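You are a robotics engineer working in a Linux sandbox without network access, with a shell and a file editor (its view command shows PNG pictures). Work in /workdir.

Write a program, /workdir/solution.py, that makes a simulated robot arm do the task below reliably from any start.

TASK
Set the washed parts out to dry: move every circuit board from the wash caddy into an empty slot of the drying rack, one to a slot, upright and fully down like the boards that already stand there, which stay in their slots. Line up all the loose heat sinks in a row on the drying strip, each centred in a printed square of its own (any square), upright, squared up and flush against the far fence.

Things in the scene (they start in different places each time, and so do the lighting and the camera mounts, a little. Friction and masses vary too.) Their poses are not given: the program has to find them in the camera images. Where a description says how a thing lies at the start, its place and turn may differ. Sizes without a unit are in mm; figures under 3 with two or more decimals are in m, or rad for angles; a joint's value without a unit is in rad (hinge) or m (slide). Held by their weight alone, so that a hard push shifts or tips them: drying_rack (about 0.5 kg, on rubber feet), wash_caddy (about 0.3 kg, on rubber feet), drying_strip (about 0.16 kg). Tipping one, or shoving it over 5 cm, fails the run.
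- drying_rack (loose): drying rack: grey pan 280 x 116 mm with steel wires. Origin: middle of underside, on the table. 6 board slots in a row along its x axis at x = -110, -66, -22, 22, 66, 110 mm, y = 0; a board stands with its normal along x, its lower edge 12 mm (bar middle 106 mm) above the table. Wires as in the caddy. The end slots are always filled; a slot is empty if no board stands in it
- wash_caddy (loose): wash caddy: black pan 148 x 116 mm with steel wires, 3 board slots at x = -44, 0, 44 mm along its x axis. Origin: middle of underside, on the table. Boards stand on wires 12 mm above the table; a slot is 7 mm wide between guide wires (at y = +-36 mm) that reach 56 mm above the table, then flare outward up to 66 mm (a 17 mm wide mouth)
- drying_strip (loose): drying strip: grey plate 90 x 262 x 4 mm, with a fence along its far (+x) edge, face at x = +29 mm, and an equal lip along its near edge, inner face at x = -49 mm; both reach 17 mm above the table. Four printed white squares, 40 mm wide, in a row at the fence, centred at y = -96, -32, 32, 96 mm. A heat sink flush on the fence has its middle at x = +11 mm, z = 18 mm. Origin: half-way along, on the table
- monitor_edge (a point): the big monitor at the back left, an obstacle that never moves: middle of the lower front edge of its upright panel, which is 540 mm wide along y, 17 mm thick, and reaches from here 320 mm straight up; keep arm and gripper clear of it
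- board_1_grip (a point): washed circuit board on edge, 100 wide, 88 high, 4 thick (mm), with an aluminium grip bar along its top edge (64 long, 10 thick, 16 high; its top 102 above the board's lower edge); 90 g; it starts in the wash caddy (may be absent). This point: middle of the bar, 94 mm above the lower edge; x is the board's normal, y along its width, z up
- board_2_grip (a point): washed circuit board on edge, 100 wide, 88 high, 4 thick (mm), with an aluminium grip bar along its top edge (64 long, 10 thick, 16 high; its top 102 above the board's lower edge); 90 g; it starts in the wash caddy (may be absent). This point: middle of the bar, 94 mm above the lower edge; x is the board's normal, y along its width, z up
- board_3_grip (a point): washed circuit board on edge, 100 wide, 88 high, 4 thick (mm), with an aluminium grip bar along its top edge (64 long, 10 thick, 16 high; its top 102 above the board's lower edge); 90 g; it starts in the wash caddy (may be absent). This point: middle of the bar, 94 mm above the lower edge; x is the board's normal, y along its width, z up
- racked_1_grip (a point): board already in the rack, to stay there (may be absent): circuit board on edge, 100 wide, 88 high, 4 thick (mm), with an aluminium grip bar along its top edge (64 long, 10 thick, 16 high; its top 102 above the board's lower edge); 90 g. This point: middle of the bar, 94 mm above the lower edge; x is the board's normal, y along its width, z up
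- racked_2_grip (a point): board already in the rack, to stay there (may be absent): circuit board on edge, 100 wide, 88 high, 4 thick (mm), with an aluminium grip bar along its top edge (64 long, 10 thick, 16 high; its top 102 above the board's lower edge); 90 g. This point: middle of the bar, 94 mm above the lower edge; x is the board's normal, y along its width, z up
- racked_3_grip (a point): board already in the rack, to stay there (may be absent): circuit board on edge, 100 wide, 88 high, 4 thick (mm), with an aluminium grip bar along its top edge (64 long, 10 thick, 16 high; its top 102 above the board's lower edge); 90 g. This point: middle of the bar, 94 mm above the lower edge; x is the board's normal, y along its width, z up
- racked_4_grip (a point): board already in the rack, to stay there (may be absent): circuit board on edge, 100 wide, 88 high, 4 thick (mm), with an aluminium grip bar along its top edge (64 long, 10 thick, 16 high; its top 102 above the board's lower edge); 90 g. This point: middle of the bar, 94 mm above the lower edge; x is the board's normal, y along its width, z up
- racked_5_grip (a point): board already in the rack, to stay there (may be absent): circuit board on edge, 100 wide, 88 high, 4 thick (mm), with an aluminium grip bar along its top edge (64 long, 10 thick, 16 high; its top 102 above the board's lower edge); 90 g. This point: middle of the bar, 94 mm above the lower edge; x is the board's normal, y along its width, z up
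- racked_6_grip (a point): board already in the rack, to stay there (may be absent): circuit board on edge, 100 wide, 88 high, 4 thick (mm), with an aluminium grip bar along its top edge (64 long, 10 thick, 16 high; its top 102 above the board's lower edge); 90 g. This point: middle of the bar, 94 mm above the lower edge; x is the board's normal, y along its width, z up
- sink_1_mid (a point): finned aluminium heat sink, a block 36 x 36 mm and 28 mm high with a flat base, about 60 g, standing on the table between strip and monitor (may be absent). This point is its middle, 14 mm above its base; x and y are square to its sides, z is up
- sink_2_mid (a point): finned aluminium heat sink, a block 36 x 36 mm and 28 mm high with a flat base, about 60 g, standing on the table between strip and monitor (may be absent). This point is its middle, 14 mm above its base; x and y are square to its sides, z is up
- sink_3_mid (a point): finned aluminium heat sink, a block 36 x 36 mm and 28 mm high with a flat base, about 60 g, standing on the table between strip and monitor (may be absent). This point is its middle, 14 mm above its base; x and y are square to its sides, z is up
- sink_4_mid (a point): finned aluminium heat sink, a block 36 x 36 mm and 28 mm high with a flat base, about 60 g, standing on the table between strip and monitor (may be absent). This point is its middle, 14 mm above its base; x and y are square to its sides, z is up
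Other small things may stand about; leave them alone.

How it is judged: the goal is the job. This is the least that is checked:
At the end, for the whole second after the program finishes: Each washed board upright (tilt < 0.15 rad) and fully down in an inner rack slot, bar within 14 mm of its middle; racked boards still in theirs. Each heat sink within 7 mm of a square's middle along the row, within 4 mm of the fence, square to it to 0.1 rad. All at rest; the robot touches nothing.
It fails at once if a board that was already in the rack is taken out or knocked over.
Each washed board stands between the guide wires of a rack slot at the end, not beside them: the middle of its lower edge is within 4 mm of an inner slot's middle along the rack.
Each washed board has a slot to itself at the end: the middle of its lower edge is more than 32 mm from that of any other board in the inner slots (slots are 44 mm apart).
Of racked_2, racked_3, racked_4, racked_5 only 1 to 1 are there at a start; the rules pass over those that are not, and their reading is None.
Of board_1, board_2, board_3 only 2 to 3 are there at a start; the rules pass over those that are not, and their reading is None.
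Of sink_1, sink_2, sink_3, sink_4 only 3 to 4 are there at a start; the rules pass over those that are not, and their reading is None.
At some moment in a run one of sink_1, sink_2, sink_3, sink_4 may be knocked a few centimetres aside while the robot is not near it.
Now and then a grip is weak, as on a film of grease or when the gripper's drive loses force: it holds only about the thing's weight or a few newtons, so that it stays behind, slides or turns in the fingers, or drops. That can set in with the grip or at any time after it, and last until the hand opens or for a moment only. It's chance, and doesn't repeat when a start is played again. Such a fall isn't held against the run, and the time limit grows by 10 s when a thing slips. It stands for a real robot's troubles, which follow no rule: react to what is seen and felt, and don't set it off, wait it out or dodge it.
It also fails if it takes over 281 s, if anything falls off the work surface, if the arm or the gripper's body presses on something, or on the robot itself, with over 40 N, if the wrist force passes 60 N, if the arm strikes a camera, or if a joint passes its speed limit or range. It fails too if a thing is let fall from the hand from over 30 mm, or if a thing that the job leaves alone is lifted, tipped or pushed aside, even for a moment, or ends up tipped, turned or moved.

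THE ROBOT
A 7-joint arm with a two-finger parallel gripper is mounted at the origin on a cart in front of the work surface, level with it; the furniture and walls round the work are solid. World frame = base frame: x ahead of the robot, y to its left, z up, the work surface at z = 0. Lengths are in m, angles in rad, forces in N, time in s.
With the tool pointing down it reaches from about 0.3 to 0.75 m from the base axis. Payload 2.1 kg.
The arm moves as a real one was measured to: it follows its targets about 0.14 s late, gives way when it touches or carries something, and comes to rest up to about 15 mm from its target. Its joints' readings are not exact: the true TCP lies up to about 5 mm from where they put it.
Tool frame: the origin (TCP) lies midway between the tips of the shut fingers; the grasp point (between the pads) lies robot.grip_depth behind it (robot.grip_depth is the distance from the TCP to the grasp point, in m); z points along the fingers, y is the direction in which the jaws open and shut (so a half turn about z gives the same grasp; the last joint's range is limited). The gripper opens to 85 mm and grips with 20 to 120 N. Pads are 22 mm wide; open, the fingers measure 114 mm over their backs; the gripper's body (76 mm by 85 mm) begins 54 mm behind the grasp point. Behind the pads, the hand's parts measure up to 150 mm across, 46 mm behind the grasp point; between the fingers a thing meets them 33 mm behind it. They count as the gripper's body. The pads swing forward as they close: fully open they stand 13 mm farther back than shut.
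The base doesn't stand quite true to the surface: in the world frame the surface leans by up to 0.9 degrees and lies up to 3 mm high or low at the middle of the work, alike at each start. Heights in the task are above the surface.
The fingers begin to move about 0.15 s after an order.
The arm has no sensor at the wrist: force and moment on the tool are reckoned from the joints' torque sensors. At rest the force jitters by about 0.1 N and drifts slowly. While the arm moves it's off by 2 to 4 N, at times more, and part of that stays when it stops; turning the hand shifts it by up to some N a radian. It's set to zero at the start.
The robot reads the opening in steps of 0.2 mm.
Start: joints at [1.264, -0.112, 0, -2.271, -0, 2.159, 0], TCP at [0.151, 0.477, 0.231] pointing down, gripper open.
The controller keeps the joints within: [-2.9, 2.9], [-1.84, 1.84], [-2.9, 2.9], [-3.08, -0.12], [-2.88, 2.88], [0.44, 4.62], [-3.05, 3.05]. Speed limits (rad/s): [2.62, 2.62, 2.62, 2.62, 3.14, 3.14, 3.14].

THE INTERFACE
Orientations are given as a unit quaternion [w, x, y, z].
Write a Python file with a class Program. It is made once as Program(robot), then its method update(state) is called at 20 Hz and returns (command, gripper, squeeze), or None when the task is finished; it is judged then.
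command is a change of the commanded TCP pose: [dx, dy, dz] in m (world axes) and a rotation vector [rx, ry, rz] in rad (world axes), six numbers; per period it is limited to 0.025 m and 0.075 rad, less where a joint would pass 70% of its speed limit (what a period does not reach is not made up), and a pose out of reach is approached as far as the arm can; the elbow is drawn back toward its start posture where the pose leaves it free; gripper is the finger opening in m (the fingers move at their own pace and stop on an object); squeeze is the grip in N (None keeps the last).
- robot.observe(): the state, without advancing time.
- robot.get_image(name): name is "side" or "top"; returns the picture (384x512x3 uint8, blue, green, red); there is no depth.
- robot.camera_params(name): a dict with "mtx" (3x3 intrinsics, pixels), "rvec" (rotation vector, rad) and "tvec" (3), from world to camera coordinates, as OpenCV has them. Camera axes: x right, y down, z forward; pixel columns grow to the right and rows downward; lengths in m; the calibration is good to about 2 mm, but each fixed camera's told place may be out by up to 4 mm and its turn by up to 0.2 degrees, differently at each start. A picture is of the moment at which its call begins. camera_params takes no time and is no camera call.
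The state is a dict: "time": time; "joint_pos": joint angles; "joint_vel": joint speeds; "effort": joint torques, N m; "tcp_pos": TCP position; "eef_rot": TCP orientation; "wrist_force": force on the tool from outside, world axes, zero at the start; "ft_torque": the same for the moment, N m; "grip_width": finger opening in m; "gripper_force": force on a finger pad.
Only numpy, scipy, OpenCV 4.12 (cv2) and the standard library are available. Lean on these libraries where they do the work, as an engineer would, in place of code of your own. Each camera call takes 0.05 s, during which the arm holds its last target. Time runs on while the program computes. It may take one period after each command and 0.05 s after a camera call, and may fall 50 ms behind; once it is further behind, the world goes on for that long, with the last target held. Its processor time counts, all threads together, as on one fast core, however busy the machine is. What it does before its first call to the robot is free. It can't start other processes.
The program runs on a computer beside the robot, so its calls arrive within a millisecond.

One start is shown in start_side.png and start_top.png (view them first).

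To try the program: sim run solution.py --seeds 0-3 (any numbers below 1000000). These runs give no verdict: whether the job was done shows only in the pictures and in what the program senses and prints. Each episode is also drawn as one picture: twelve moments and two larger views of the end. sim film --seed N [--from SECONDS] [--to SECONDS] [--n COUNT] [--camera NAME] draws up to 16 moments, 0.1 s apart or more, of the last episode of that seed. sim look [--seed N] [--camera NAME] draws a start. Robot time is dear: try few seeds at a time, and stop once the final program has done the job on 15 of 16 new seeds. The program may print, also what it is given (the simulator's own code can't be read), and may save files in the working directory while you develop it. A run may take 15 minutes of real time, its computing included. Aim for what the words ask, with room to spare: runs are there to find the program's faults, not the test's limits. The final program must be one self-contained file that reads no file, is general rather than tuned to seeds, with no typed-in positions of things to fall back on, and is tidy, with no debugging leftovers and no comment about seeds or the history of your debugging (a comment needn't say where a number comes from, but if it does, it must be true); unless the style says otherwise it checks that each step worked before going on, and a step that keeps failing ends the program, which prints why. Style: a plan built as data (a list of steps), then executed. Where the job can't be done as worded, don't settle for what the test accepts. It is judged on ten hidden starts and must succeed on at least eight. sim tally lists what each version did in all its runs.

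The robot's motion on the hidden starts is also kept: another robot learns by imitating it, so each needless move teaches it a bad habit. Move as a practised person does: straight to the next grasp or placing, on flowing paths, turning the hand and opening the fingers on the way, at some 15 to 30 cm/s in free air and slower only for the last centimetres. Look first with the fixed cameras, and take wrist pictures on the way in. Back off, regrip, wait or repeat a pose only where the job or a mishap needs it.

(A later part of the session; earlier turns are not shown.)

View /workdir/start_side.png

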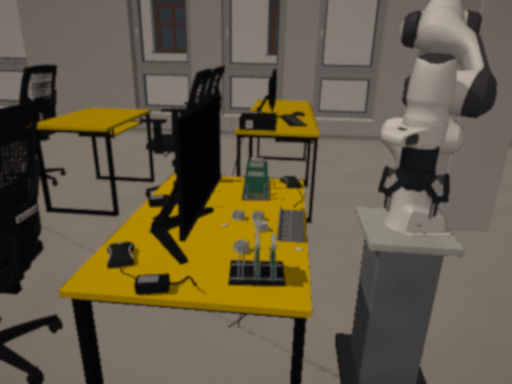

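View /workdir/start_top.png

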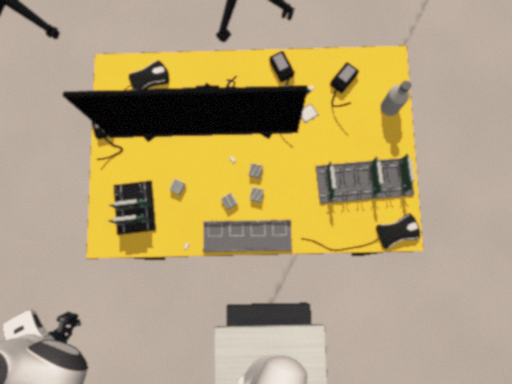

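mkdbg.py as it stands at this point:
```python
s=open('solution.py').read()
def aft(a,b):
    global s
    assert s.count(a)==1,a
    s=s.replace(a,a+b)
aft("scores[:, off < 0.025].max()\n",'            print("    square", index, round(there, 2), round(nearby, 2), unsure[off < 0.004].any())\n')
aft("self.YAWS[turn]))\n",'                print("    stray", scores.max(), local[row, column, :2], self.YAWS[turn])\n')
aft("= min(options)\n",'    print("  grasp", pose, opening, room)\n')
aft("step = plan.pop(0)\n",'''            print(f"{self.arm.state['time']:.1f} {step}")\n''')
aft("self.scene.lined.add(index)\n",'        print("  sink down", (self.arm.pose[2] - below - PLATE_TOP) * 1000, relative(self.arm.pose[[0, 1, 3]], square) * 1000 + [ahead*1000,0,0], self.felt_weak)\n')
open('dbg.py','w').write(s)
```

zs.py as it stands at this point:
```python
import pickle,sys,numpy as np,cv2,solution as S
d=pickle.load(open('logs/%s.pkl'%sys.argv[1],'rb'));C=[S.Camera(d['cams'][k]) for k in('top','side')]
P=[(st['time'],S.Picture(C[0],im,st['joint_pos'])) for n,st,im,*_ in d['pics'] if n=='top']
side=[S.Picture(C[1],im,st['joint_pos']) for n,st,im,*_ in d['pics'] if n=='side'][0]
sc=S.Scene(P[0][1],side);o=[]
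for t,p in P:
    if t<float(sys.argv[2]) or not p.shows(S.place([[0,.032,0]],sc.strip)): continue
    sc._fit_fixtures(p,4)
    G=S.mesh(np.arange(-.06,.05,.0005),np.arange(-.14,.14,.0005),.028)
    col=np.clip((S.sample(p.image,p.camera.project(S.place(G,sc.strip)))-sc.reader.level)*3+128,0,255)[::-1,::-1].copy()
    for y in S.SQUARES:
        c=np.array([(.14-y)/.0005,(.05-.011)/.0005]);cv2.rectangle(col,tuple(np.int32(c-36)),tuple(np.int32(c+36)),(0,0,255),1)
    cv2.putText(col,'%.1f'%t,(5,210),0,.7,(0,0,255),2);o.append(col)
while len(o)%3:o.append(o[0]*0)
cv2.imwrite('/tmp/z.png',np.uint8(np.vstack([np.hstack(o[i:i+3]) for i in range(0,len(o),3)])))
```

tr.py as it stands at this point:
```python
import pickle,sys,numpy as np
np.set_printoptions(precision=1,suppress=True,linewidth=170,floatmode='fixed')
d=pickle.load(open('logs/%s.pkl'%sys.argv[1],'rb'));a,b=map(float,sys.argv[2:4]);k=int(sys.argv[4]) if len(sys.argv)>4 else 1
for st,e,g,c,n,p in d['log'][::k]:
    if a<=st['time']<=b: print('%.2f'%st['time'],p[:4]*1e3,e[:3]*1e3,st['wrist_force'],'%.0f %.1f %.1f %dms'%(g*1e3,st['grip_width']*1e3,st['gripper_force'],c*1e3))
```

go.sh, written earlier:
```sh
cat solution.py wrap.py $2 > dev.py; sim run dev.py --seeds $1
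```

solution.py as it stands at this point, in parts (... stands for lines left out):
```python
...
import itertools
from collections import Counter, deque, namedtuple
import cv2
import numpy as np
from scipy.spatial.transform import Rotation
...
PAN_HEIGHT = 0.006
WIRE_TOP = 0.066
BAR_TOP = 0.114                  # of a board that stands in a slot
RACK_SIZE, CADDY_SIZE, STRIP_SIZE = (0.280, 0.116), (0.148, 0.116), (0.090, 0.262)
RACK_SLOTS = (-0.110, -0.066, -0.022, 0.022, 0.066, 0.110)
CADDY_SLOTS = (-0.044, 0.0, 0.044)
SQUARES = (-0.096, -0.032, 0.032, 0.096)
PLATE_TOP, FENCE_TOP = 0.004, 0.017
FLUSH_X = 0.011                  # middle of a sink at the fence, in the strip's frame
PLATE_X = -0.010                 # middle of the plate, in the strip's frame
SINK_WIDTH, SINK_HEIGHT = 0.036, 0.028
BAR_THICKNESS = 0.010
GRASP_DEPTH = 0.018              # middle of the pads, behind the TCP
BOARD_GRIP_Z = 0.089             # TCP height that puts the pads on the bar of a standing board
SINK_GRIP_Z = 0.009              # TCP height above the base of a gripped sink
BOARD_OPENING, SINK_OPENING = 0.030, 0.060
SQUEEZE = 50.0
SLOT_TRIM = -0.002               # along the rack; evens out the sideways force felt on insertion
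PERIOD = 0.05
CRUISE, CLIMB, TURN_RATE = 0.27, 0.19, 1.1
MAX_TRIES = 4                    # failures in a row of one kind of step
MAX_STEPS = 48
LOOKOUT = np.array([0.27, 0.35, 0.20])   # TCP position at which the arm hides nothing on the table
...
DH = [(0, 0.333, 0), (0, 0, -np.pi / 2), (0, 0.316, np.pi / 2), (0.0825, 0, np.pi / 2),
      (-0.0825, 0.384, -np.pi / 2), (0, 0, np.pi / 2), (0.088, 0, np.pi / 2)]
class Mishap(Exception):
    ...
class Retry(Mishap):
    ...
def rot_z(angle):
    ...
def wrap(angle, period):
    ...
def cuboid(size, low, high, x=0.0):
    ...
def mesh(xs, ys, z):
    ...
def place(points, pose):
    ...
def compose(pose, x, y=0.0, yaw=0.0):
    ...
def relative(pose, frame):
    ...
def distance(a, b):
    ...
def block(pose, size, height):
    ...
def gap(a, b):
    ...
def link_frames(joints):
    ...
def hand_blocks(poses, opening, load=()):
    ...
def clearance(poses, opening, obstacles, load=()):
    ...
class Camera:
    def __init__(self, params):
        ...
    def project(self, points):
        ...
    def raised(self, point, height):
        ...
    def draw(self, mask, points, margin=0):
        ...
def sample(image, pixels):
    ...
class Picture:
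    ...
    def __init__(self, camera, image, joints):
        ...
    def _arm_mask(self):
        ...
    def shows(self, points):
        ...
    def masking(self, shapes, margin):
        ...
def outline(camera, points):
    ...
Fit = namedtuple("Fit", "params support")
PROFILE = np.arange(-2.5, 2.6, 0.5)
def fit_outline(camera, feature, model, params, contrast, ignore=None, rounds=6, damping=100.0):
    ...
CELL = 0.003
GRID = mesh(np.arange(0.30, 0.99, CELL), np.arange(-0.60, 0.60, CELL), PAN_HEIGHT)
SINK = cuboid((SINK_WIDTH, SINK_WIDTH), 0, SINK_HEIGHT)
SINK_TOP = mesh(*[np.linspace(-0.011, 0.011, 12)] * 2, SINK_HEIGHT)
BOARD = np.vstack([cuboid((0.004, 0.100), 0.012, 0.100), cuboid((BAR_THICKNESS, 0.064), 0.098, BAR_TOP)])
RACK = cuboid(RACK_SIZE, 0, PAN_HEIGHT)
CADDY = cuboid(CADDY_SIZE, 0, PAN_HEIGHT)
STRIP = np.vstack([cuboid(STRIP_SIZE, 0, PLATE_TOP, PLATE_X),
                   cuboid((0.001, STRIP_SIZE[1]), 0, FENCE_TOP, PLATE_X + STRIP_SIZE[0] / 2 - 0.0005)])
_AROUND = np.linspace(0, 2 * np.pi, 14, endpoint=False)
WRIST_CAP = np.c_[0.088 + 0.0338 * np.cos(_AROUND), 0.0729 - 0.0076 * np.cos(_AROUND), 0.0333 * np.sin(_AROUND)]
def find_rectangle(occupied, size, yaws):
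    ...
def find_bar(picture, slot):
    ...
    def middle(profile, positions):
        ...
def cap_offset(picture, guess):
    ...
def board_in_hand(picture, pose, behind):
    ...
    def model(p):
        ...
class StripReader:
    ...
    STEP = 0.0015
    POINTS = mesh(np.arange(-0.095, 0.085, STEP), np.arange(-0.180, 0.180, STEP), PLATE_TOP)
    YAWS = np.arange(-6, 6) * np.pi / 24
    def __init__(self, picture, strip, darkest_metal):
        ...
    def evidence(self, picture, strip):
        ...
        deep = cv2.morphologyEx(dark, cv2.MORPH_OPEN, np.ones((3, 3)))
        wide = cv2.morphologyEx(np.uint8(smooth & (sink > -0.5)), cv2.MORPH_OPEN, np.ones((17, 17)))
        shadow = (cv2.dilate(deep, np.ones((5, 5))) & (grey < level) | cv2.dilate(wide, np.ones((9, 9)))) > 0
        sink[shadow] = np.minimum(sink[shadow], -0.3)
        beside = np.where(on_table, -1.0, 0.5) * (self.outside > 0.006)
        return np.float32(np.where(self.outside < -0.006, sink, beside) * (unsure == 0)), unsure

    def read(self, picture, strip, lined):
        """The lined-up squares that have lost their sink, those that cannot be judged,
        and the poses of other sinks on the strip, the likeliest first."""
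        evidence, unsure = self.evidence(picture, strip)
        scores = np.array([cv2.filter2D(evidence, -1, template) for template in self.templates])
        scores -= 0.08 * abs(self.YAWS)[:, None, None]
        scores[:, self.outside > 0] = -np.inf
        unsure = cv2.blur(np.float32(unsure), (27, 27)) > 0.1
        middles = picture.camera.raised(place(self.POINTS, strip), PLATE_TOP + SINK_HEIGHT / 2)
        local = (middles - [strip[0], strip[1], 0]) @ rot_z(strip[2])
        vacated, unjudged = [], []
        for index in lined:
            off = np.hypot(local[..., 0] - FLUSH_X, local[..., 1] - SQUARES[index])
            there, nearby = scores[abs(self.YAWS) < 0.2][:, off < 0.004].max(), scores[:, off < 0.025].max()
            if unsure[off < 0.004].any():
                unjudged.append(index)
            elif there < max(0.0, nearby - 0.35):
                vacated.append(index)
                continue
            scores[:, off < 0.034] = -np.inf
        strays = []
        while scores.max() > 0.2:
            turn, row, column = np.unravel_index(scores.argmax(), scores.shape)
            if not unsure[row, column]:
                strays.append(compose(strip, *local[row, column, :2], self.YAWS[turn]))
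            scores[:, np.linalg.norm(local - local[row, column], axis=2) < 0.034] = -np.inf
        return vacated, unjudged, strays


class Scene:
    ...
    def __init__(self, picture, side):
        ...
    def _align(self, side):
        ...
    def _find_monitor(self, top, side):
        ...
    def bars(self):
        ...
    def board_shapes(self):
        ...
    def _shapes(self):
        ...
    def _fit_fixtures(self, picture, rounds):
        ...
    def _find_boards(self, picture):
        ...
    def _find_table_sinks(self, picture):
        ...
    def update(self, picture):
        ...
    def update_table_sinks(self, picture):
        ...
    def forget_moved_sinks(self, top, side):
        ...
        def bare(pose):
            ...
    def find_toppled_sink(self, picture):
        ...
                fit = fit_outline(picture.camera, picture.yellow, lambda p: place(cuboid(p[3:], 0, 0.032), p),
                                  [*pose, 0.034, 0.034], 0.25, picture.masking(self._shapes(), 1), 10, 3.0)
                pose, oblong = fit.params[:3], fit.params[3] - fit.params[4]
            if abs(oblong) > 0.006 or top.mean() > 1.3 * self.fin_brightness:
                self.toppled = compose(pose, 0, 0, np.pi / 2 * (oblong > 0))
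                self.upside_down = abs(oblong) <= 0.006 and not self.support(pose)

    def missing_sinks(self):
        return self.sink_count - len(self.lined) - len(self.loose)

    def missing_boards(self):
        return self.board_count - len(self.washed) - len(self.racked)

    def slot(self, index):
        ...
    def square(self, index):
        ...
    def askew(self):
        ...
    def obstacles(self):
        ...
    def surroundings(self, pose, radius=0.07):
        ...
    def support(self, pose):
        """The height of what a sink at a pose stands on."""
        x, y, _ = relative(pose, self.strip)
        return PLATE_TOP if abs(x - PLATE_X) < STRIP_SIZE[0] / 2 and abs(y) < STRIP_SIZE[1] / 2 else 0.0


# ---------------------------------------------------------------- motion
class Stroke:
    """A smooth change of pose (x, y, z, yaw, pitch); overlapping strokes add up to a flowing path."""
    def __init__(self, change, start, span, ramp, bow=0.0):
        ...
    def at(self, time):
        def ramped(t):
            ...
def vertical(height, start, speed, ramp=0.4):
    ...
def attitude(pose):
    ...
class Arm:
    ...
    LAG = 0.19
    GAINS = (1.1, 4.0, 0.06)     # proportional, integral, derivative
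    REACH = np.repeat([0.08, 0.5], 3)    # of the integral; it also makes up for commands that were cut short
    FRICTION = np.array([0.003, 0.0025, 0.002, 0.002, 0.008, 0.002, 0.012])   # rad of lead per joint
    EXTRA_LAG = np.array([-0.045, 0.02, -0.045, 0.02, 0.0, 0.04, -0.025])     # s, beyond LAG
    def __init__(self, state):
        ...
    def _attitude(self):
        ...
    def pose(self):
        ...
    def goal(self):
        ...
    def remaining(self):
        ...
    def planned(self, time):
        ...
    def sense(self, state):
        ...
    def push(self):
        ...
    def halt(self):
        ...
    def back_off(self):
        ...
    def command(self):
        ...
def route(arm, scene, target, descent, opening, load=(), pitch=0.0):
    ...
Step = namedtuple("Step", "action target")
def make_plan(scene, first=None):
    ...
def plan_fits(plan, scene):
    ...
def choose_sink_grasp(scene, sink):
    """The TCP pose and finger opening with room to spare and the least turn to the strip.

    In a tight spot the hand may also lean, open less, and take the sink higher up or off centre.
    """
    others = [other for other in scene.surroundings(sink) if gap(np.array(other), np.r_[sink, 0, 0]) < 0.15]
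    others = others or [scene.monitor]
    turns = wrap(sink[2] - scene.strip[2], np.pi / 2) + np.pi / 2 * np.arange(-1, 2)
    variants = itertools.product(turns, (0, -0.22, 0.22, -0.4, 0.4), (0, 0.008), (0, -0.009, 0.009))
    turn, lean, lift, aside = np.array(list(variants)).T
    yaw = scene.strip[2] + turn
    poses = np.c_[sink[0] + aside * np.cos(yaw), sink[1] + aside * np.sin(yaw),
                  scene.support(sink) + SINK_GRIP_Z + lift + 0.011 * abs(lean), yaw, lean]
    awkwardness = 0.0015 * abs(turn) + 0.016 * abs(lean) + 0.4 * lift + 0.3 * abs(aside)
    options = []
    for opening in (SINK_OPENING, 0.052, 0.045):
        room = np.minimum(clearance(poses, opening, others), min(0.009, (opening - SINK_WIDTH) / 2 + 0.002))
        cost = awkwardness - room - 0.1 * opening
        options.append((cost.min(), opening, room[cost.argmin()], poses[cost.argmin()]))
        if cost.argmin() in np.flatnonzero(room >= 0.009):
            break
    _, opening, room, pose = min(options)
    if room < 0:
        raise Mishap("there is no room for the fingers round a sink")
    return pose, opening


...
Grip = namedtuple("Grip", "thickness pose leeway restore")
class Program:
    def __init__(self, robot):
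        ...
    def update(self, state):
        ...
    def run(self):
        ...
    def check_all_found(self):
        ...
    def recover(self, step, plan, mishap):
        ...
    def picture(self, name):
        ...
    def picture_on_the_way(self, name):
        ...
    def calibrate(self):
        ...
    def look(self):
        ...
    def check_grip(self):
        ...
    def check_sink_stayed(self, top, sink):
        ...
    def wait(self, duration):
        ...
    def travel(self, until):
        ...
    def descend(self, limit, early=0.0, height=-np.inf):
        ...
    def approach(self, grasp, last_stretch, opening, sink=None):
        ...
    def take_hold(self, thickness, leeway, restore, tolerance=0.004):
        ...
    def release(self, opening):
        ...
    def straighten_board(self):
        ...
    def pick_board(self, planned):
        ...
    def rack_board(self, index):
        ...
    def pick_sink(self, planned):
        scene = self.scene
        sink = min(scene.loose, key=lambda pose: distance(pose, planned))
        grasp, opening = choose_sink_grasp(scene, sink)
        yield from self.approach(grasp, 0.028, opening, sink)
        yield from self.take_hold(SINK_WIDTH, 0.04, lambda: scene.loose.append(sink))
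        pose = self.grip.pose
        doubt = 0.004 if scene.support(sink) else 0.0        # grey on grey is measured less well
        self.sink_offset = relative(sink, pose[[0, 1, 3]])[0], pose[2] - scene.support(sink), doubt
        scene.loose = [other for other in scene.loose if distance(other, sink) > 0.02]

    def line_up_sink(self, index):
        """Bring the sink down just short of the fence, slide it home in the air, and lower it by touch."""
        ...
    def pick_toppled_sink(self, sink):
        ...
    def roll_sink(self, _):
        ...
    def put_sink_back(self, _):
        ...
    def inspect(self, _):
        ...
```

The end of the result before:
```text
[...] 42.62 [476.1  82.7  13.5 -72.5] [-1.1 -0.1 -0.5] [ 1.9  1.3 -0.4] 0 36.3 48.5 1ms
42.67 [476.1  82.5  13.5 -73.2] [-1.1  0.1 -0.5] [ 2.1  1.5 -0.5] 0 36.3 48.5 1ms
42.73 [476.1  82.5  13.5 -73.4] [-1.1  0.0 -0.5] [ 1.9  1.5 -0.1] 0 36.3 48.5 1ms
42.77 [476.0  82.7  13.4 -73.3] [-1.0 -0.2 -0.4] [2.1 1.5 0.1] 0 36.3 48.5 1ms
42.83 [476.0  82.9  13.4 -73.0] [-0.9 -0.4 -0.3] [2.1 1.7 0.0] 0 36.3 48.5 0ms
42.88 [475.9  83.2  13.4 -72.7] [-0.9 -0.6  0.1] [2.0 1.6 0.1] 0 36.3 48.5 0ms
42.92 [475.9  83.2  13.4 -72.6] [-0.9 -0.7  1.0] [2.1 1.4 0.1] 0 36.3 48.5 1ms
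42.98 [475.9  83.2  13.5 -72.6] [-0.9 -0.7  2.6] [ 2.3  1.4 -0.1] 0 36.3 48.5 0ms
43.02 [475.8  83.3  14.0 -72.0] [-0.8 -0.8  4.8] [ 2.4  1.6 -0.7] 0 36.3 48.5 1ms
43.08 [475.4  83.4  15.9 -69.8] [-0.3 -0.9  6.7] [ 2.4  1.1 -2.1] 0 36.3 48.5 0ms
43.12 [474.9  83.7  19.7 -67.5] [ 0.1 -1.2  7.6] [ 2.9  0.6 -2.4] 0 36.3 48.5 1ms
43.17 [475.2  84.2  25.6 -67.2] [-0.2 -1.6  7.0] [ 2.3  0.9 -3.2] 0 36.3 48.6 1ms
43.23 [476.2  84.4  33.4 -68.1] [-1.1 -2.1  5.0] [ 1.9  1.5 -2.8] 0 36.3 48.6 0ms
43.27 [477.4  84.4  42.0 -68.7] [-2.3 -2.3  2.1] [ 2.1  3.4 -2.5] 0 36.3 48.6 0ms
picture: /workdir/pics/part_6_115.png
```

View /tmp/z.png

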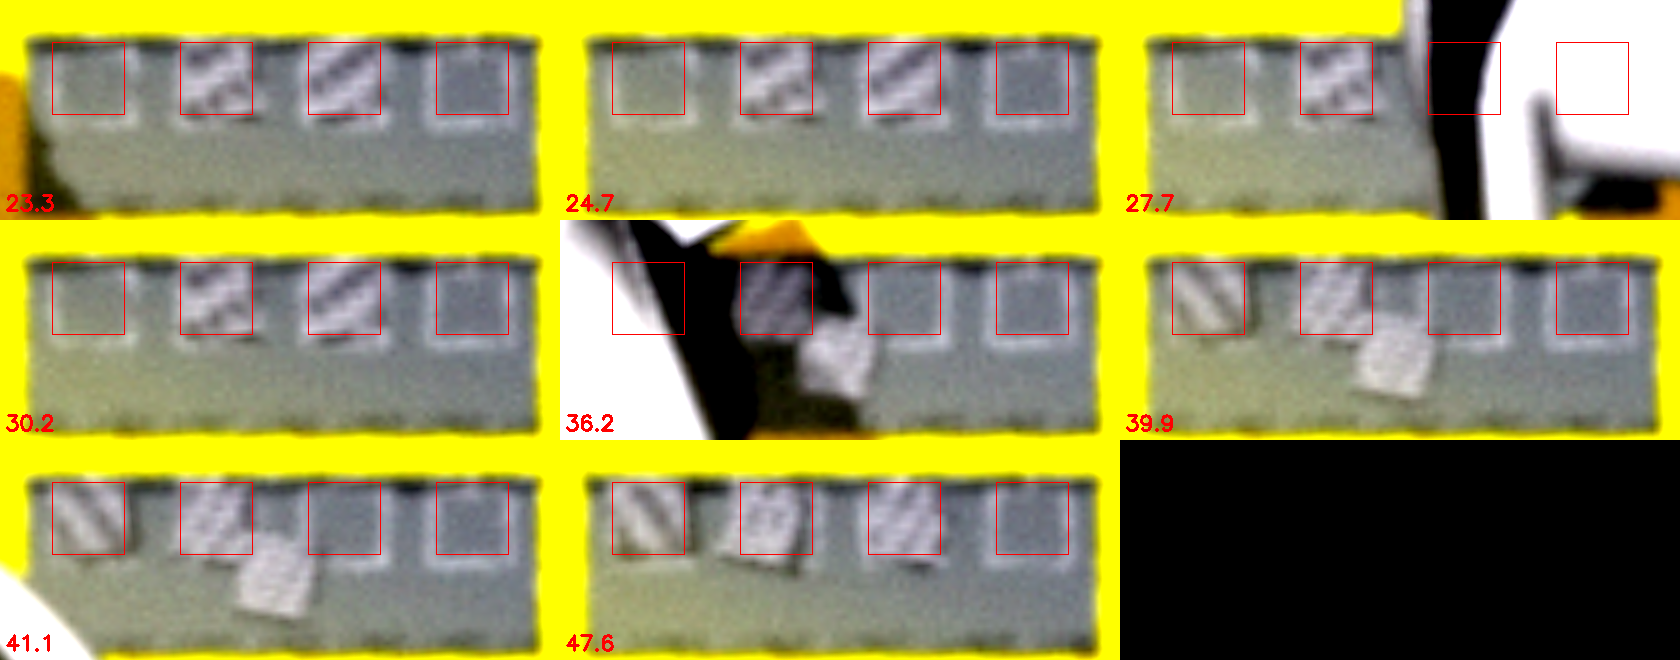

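```bash
cd /workdir && python3 - <<'E'
s=open('solution.py').read()
def rep(a,b):
    global s
    assert s.count(a)==1,a
    s=s.replace(a,b)
rep("""    def read(self, picture, strip, lined):
""","""    def match(self, evidence):
        \"\"\"How well a sink fits the evidence, for each yaw and point.\"\"\"
        scores = np.array([cv2.filter2D(evidence, -1, template) for template in self.templates])
        return np.where(self.outside > 0, -np.inf, scores - 0.08 * abs(self.YAWS)[:, None, None])

    def read(self, picture, strip, lined):
""")
rep("""        scores = np.array([cv2.filter2D(evidence, -1, template) for template in self.templates])
        scores -= 0.08 * abs(self.YAWS)[:, None, None]
        scores[:, self.outside > 0] = -np.inf
""","""        scores = self.match(evidence)
""")
rep("""            scores[:, off < 0.034] = -np.inf
        strays = []
""","""            scores[:, off < 0.034] = -np.inf
            evidence[abs(local[..., :2] - [FLUSH_X, SQUARES[index]]).max(2) < SINK_WIDTH / 2] = -1
        if scores.max() > 0.2:       # match again, without the lined-up sinks to draw a stray toward them
            scores = np.where(np.isinf(scores), scores, self.match(evidence))
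        strays = []
""")
rep("""    def missing_sinks(self):
""","""    def unsettle_neighbours(self, sink):
        \"\"\"Lined-up sinks that touch a stray have been hit by it, and have to be seated again.\"\"\"
        stray, *squares = (np.array(block(pose, (SINK_WIDTH, SINK_WIDTH), 0))
                           for pose in (sink, *map(self.square, range(len(SQUARES)))))
        for index in [index for index in self.lined if gap(stray, squares[index]) < 0.003]:
            self.lined.remove(index)
            self.loose.append(self.square(index))

    def missing_sinks(self):
""")
rep("""        scene.loose = [other for other in scene.loose if distance(other, sink) > 0.02]

    def line_up""","""        scene.loose = [other for other in scene.loose if distance(other, sink) > 0.02]
        scene.unsettle_neighbours(sink)

    def line_up""")
rep("""        doubt = 0.004 if scene.support(sink) else 0.0        # grey on grey is measured less well
        self.sink_offset = relative(sink, pose[[0, 1, 3]])[0], pose[2] - scene.support(sink), doubt
""","""        self.sink_offset = relative(sink, pose[[0, 1, 3]])[0], pose[2] - scene.support(sink), scene.doubt(sink)
""")
rep("""        return PLATE_TOP if abs(x - PLATE_X) < STRIP_SIZE[0] / 2 and abs(y) < STRIP_SIZE[1] / 2 else 0.0
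""","""        return PLATE_TOP if abs(x - PLATE_X) < STRIP_SIZE[0] / 2 and abs(y) < STRIP_SIZE[1] / 2 else 0.0

    def doubt(self, pose):
        \"\"\"How much more than usual a sink's pose may be out: grey on grey is measured less well.\"\"\"
        return 0.004 if self.support(pose) else 0.0
""")
rep("""        room = np.minimum(clearance(poses, opening, others), min(0.009, (opening - SINK_WIDTH) / 2 + 0.002))
""","""        between = (opening - SINK_WIDTH) / 2 + 0.002 - scene.doubt(sink)
        room = np.minimum(clearance(poses, opening, others), min(0.009, between))
""")
s=s.replace('''        stray, *squares = (np.array(block(pose, (SINK_WIDTH, SINK_WIDTH), 0))
                           for pose in (sink, *map(self.square, range(len(SQUARES)))))
        for index in [index for index in self.lined if gap(stray, squares[index]) < 0.003]:
            self.lined.remove(index)
            self.loose.append(self.square(index))
''','''        for index in sorted(self.lined):
            pair = np.array([block(pose, (SINK_WIDTH, SINK_WIDTH), 0) for pose in (sink, self.square(index))])
            if gap(*pair) < 0.003:
                self.lined.remove(index)
                self.loose.append(self.square(index))
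''')
open('solution.py','w').write(s)
E
python3 mkdbg.py; python3 bench.py 1 | grep -E "^[0-9]|S0"; sh go.sh 115 | tee out.txt | tail -28 | cut -c1-150; python3 zs.py 31420 39
```

View /tmp/z.png

```text
04244 0.035 (-1 -0 0.0) (-1 -0 0.0) (-1 -1 0.0) (-1 0 0.0)
07206 0.030 (6 2 0.0)
10300 0.034 (-3 2 0.0) (-3 0 0.0) (-1 3 0.0) (-3 3 0.0) (8 -31 0.0)
21787 0.028 
25412 0.032 (-1 5 0.1) (-1 -1 0.0) (-1 3 0.0)
29674 0.027 
31420 0.056 (-8 4 -0.1) (1 -6 0.1) (-8 -4 0.0)
    -0.62 [-0.58] [0.61] [0.55] VAC[1] S0.74(-20,2)
35921 0.029 (-3 6 0.0)
45631 0.034 (-3 0 0.0) (2 1 0.0) (-1 -1 0.0) (2 3 0.0)
55219 0.030 
63322 0.032 (-1 -2 -0.1) (-1 2 0.0) (2 -1 0.0)
    [0.76] -0.59 -0.55   ?   S0.24(1,78)
    [0.82] [0.83] -0.61 -0.56 S0.56(-32,96)
    [0.83] [-0.51] -0.61 [0.74] VAC[1] S0.97(-29,-49)
64296 0.031 (-6 -4 0.0) (-7 3 0.0) (-7 0 0.0)
64483 0.033 (-3 -1 0.0) (-1 0 0.0) (-1 0 0.0) (-1 1 0.0)
70639 0.032 (-3 -6 0.0) (-3 -3 0.0) (-3 -1 0.0)
    -0.12 [0.78] -0.63 -0.63 S0.89(-30,-100) S0.52(7,-70) S0.24(-30,-30)
78498 0.032 (-9 -1 0.0) (6 -5 0.0) (4 -1 0.0)
    0.48 [0.50] -0.62 -0.62 S0.87(-34,-96) S0.58(1,-97)
      ?   [0.58] [0.62] -0.62 S0.89(-31,-63)
79093 0.032 (-3 -3 0.0) (-1 1 -0.1) (-1 -3 0.0)
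    -0.52 [0.87] [-0.54] [0.46] VAC[2] S0.76(-24,59)
81998 0.034 (-1 3 0.0) (-1 1 0.0) (1 0 0.0) (1 3 0.0)
84445 0.029 
      ?     ?     ?   -0.63 S0.72(-34,90)
      ?   [-0.62] -0.60 -0.63 VAC[1] S0.73(-34,92) S0.48(-39,57)
93536 0.033 (0 2 0.0) (2 1 0.0) (3 2 0.1) (3 1 0.1)
    [0.47] [0.59] [-0.46] -0.55 VAC[2] S0.84(-27,40)
    [0.55] [0.61] [-0.46] -0.53 VAC[2] S0.84(-27,42)
99348 0.032 (-4 1 0.0) (-4 3 0.0) (-6 2 -0.3)
    pick_sink failed: the fingers closed to 45 mm.
    42.8 Step(action='inspect', target=None)
        square 2 0.55 0.66 False
        square 3 0.56 0.65 False
        stray 0.8541240820090239 [-0.02  -0.001] -0.39269908169872414
    44.8 Step(action='pick_sink', target=array([ 0.479,  0.075, -0.465]))
      grasp [0.479 0.075 0.021 1.106 0.   ] 0.06 0.009
    47.5 Step(action='line_up_sink', target=1)
      sink down -0.2938054185335943 [  6.853   0.238 -10.597] False
        square 1 0.0 0.0 True
        square 3 0.0 0.0 True
    50.4 Step(action='pick_sink', target=array([ 0.512,  0.105, -0.072]))
      grasp [ 0.512  0.105  0.013 -0.072  0.   ] 0.052 0.005000000000000001
    52.6 Step(action='line_up_sink', target=2)
      sink down -0.6719347355844153 [ 6.938  0.45  -5.191] False
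        square 1 0.03 0.04 True
        square 2 0.0 0.0 True
        square 3 0.0 0.0 True
        stray 0.25271084904670715 [-0.042 -0.097] 0.0
    55.1 Step(action='inspect', target=None)
        square 1 0.28 0.57 False
        square 2 0.27 0.48 False
        square 3 0.41 0.56 False
        stray 0.28790372610092163 [-0.042  0.103] 0.0
        stray 0.21261903643608093 [-0.042 -0.105] 0.0
    All boards are racked and all heat sinks lined up.
seed 115 drawn, picture: /workdir/pics/film_79_115.png
1 run
```

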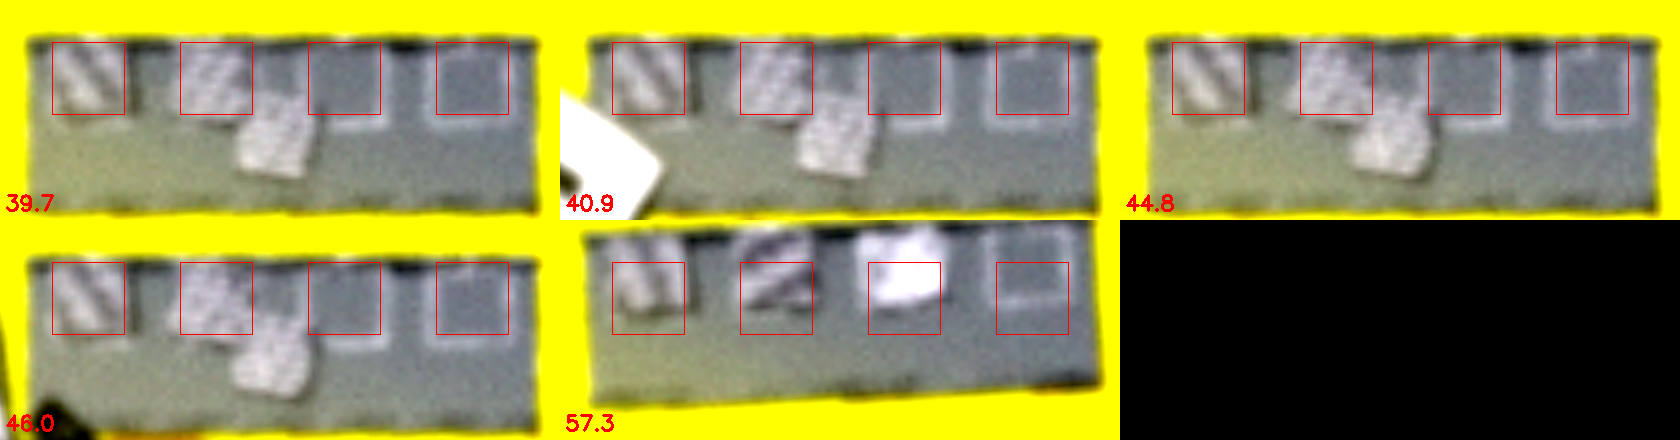

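```bash
cd /workdir && head -60 out.txt | grep -A8 "37\.. Step" ; head -3 out.txt; python3 tr.py 31420 41.6 50.4 2; python3 -c "
import cv2,numpy as np
i=cv2.imread('pics/film_79_115.png')
a=i[675+230:675+300,210:350];b=i[675+230:675+310,880:980]
cv2.imwrite('/tmp/z.png',np.hstack([cv2.resize(a,(1120,560),interpolation=2),cv2.resize(b,(700,560),interpolation=2)]))"
```

View /tmp/z.png

```text
    37.6 Step(action='inspect', target=None)
        square 2 0.55 0.65 False
        square 3 0.54 0.63 False
        stray 0.7917330392996733 [-0.022  0.004] 0.39269908169872414
    39.7 Step(action='pick_sink', target=array([0.478, 0.079, 0.32 ]))
      grasp [0.478 0.079 0.021 0.32  0.   ] 0.06 0.009
    pick_sink failed: the fingers closed to 45 mm.
    42.8 Step(action='inspect', target=None)
        square 2 0.55 0.66 False
seed 115: ran (58.75 s, 0.15 s of it while the program computed)
  peaks (forces smoothed over 0.04 s; joint_speed as a share of its limit): {'wrist_N': 11.07, 'joint_speed': 0.48}
  printed:
41.68 [478.0  76.8  35.7 319.6] [-0.7  2.9  3.5] [2.1 2.0 0.4] 60 60.1 0.0 0ms
41.78 [478.5  78.0  31.9 322.0] [-0.9  1.4 -0.0] [1.1 1.8 1.7] 60 60.1 0.0 1ms
41.88 [479.0  77.9  28.7 322.5] [-1.4  1.4 -2.5] [1.8 1.8 2.8] 60 60.1 0.0 0ms
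41.98 [478.3  77.9  24.3 322.0] [-0.7  1.4 -1.7] [2.3 1.1 1.5] 60 60.1 0.0 0ms
42.08 [477.5  78.7  20.7 323.3] [0.1 0.6 0.5] [2.5 1.7 1.1] 0 60.1 0.0 1ms
42.18 [477.5  79.2  20.1 323.9] [0.1 0.1 0.9] [2.8 1.9 1.4] 0 60.1 0.0 0ms
42.28 [478.0  79.0  20.2 322.9] [-0.5  0.3  0.8] [-2.9  1.4 18.2] 0 47.1 24.7 0ms
42.38 [479.0  79.3  21.5 322.2] [-1.4  0.1 -0.5] [ 1.6  1.7 -0.2] 57 44.8 51.0 0ms
42.48 [478.8  79.5  21.4 322.2] [-1.3 -0.2 -0.3] [2.3 1.4 0.4] 57 44.8 51.0 0ms
42.58 [478.9  79.7  21.5 322.2] [-1.3 -0.3  1.6] [2.1 1.1 0.3] 57 56.4 0.0 0ms
42.68 [477.9  80.0  24.6 323.7] [-0.3 -0.7  6.6] [ 1.7  1.9 -2.0] 57 56.7 0.0 0ms
42.78 [478.0  81.2  35.9 324.1] [-0.4 -1.9  7.1] [ 1.1  1.8 -0.9] 57 56.7 0.0 1ms
42.88 [481.7  81.9  50.8 321.9] [-4.1 -2.6 -1.0] [1.0 2.5 1.0] 57 56.9 0.0 0ms
42.98 [482.2  80.4  57.9 319.9] [-4.6 -1.0 -6.7] [2.4 1.7 1.7] 57 56.9 0.0 0ms
43.08 [477.7  79.1  55.4 320.2] [-1.0  1.4 -2.2] [3.0 0.4 0.5] 57 56.9 0.0 0ms
43.18 [473.5  83.3  54.8 320.3] [0.2 1.1 5.2] [ 2.4 -0.9 -1.6] 57 56.9 0.0 0ms
43.28 [469.8  92.0  65.5 320.6] [-2.7  1.0  7.8] [ 2.8  1.2 -3.6] 57 56.9 0.0 1ms
43.38 [463.1 104.6  88.5 317.4] [-6.6  2.2  2.5] [ 3.4 -0.3 -1.5] 57 56.9 0.0 1ms
43.48 [448.1 123.5 114.4 316.0] [-5.6  1.6 -4.5] [ 1.7  0.8 -0.4] 57 56.9 0.0 1ms
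43.58 [426.3 145.7 134.7 317.9] [ 0.4  0.1 -5.8] [1.6 0.4 1.7] 57 56.9 0.0 0ms
43.68 [406.9 166.5 150.7 316.4] [ 3.3  0.7 -2.8] [ 1.9  0.9 -0.7] 57 56.9 0.0 0ms
43.78 [392.3 185.2 166.9 315.2] [ 1.5  3.4 -0.3] [3.1 0.8 0.4] 57 56.9 0.0 0ms
43.88 [376.8 206.1 182.4 314.6] [0.6 3.9 0.7] [3.3 0.1 0.3] 57 56.9 0.0 0ms
43.98 [360.3 229.1 194.9 316.5] [ 0.6  2.4 -0.8] [2.9 1.1 1.0] 57 56.9 0.0 0ms
44.08 [343.7 251.9 200.8 317.8] [ 0.8  1.0 -1.8] [1.6 3.3 0.0] 57 56.9 0.0 0ms
44.18 [327.3 272.5 200.6 318.3] [ 0.7  1.8 -0.6] [3.5 1.3 0.7] 57 56.9 0.0 0ms
44.28 [311.8 291.8 200.8 318.0] [ 0.0  3.7 -0.8] [2.0 0.5 0.0] 57 56.9 0.0 1ms
44.38 [296.6 312.5 201.8 319.7] [ 0.2  2.6 -1.8] [2.6 1.2 1.0] 57 56.9 0.0 0ms
44.48 [283.3 330.9 201.6 323.0] [ 1.3  0.1 -1.6] [1.9 1.8 0.6] 57 56.9 0.0 1ms
44.58 [274.1 343.3 200.1 324.8] [ 2.2 -1.5 -0.1] [2.6 2.2 0.9] 57 56.9 0.0 0ms
44.68 [269.9 349.4 198.9 325.2] [ 1.9 -1.8  1.1] [2.3 1.1 1.3] 57 56.9 0.0 0ms
44.78 [268.7 351.7 199.2 325.3] [ 1.4 -1.8  0.8] [2.6 0.9 0.4] 57 56.9 0.0 75ms
44.93 [269.3 351.3 199.5 323.2] [ 0.7 -1.3  0.5] [2.4 1.2 0.6] 57 56.9 0.0 0ms
45.03 [269.8 350.7 199.6 321.0] [ 0.5 -1.1  0.4] [2.1 1.8 0.4] 57 56.9 0.0 0ms
45.13 [271.3 349.2 199.8 326.4] [ 0.7 -1.8  0.2] [ 1.1  2.4 -0.0] 57 56.9 0.0 0ms
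45.23 [276.0 344.7 200.0 346.7] [ 0.6 -3.5 -0.0] [-0.3  2.6 -1.1] 60 56.9 0.0 0ms
45.33 [285.0 335.6 199.4 378.3] [ 0.2 -5.7  0.6] [ 0.2  2.4 -0.9] 60 56.9 0.0 0ms
45.43 [297.4 319.5 197.6 424.9] [ 0.2 -5.8  2.4] [-0.2  3.6  0.3] 60 59.9 0.0 0ms
45.53 [311.7 298.9 197.5 479.9] [ 0.9 -5.1  2.5] [0.1 2.3 0.8] 60 60.1 0.0 0ms
45.63 [328.1 276.2 199.5 540.0] [ 0.6 -3.6  0.5] [1.0 2.1 1.0] 60 60.1 0.0 0ms
45.73 [344.6 252.7 200.3 600.8] [ 0.5 -1.7 -1.4] [0.7 2.7 1.2] 60 60.1 0.0 0ms
45.83 [360.3 230.4 196.8 662.2] [ 1.1 -0.9 -2.8] [0.3 1.8 0.7] 60 60.1 0.0 0ms
45.93 [375.4 209.1 187.3 724.3] [ 2.3 -1.0 -4.4] [-0.6  2.6  1.8] 60 60.1 0.0 0ms
46.08 [398.8 177.4 160.5 815.3] [ 3.3 -1.6 -3.3] [ 1.0  2.0 -0.0] 60 60.1 0.0 0ms
46.23 [422.0 145.4 128.3 907.6] [ 4.6 -1.9  0.4] [-0.2  1.1  1.1] 60 60.1 0.0 0ms
46.33 [437.6 125.6 110.6 961.1] [ 4.8 -3.0 -1.0] [-1.1  1.3  0.7] 60 60.1 0.0 0ms
46.43 [ 456.6  103.8   93.9 1016.2] [ 0.0  0.2 -3.2] [1.1 2.4 1.3] 60 60.1 0.0 0ms
46.53 [ 468.9   84.0   74.0 1051.3] [-1.4  5.7 -1.6] [ 2.6 -0.3  1.0] 60 60.1 0.0 0ms
46.63 [ 474.6   74.2   54.5 1084.2] [-0.1  6.2  2.2] [ 1.0  1.8 -1.0] 60 60.1 0.0 0ms
46.73 [ 477.7   72.2   40.9 1102.0] [-0.0  3.9  4.0] [ 1.4  2.4 -0.7] 60 60.1 0.0 0ms
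46.83 [ 478.7   73.5   34.0 1108.3] [-0.1  1.4  2.5] [1.4 1.8 0.0] 60 60.1 0.0 0ms
46.93 [ 479.6   73.8   30.6 1111.0] [-0.9  1.0 -0.8] [0.2 1.8 1.3] 60 60.1 0.0 0ms
47.03 [ 479.6   73.2   27.2 1109.1] [-0.9  1.6 -2.5] [1.3 1.4 0.9] 60 60.1 0.0 0ms
47.13 [ 478.9   73.9   23.2 1109.6] [-0.2  0.8 -1.2] [0.7 1.8 0.3] 0 60.1 0.0 0ms
47.23 [ 478.3   74.9   20.5 1111.4] [ 0.4 -0.1  0.6] [1.3 1.2 0.3] 0 60.1 0.0 0ms
47.33 [ 478.6   74.9   20.3 1110.9] [ 0.2 -0.1  0.7] [1.5 1.5 0.8] 0 54.1 0.0 0ms
47.43 [ 479.0   74.5   20.4 1109.3] [-0.3  0.3  0.6] [-1.0  0.9  9.2] 0 39.4 12.0 0ms
47.53 [ 480.1   74.9   21.4 1108.8] [-1.4 -0.1 -0.4] [ 0.6  0.7 -0.5] 0 37.2 47.6 0ms
47.63 [ 479.9   75.3   21.3 1109.0] [-1.2 -0.5 -0.3] [ 1.7  0.2 -0.1] 0 37.2 47.6 1ms
47.73 [ 479.9   75.4   21.2 1108.8] [-1.1 -0.7  0.2] [1.5 0.1 0.0] 0 37.2 47.6 0ms
47.83 [ 479.9   75.1   21.3 1108.0] [-1.2 -0.3  2.7] [ 1.3  0.2 -0.0] 0 37.2 47.6 1ms
47.93 [ 479.2   75.4   24.0 1107.9] [-0.5 -0.6  6.5] [ 2.2  0.8 -1.3] 0 37.2 47.6 1ms
48.03 [ 478.9   76.2   33.9 1103.3] [-0.1 -1.5  6.7] [ 1.2  0.8 -2.1] 0 37.2 47.6 1ms
48.13 [ 480.8   76.2   50.1 1082.6] [-1.9 -2.0  1.9] [ 1.2  1.2 -1.2] 0 37.2 47.7 1ms
48.23 [ 482.6   75.0   65.0 1035.7] [-3.2 -2.1 -3.5] [ 0.2  2.0 -1.6] 0 37.2 47.7 0ms
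48.33 [483.6  72.8  72.2 956.1] [-3.5 -2.2 -5.1] [ 1.6  2.8 -0.8] 0 37.2 47.7 1ms
48.43 [482.7  69.7  71.7 853.5] [-1.6 -1.9 -2.6] [ 1.2  2.3 -1.3] 0 37.2 47.7 1ms
48.53 [480.8  66.1  70.3 744.2] [ 1.2 -1.3 -0.9] [ 0.3  1.8 -0.8] 0 37.2 47.7 0ms
48.63 [481.2  62.7  70.3 632.6] [ 1.7 -0.9 -0.9] [0.1 1.6 0.1] 0 37.2 47.7 0ms
48.73 [481.7  59.4  70.4 522.3] [ 2.2 -0.6 -1.0] [0.5 1.9 0.5] 0 37.2 47.7 0ms
48.83 [482.1  56.1  70.3 411.5] [ 2.9 -0.3 -1.0] [1.1 2.6 0.2] 0 37.2 47.7 0ms
48.93 [482.4  52.8  69.5 301.5] [ 3.5  0.0 -1.4] [ 0.4  4.6 -0.6] 0 37.2 47.7 0ms
49.08 [487.0  46.8  63.3 145.0] [ 0.4  1.6 -2.9] [2.3 2.1 0.8] 0 37.2 47.7 0ms
49.18 [487.1  44.9  53.7  46.2] [ 1.1  1.0 -2.6] [2.1 2.4 1.9] 0 37.2 47.7 1ms
49.28 [486.7  42.6  41.1 -26.1] [ 2.1  1.3 -0.3] [1.8 1.8 0.8] 0 37.2 47.7 1ms
49.38 [486.5  40.3  30.0 -65.5] [2.6 2.8 2.2] [ 1.1  1.2 -0.7] 0 37.2 47.7 1ms
49.48 [487.7  39.6  24.3 -77.5] [1.5 3.3 3.0] [1.1 0.8 1.3] 0 37.2 47.7 1ms
49.58 [489.0  40.9  23.7 -76.0] [0.2 1.9 1.9] [0.8 0.6 0.8] 0 37.2 47.7 0ms
49.68 [490.1  42.1  24.3 -74.9] [-0.4  0.7  1.1] [ 0.7  0.9 -0.3] 0 37.2 47.7 1ms
49.78 [492.2  42.1  25.3 -76.5] [-0.0  0.5  0.1] [ 0.0  1.2 -0.7] 0 37.2 47.6 0ms
49.88 [496.6  41.8  27.2 -79.0] [ 1.1  0.4 -1.8] [-0.3  1.5 -0.3] 0 37.2 47.6 1ms
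49.98 [502.9  42.0  28.3 -80.5] [ 1.7 -0.3 -3.0] [-0.1  2.9  0.4] 0 37.2 47.6 0ms
50.08 [510.3  42.0  27.0 -81.4] [ 0.4 -0.8 -2.3] [0.9 3.3 0.7] 0 37.2 47.6 0ms
50.18 [514.5  41.4  23.2 -82.6] [-0.3 -0.5 -0.0] [1.8 2.4 1.2] 0 37.2 47.6 1ms
50.28 [516.0  41.4  21.3 -84.1] [-1.1 -0.3 -0.3] [2.3 2.5 0.8] 48 37.2 47.7 51ms
```

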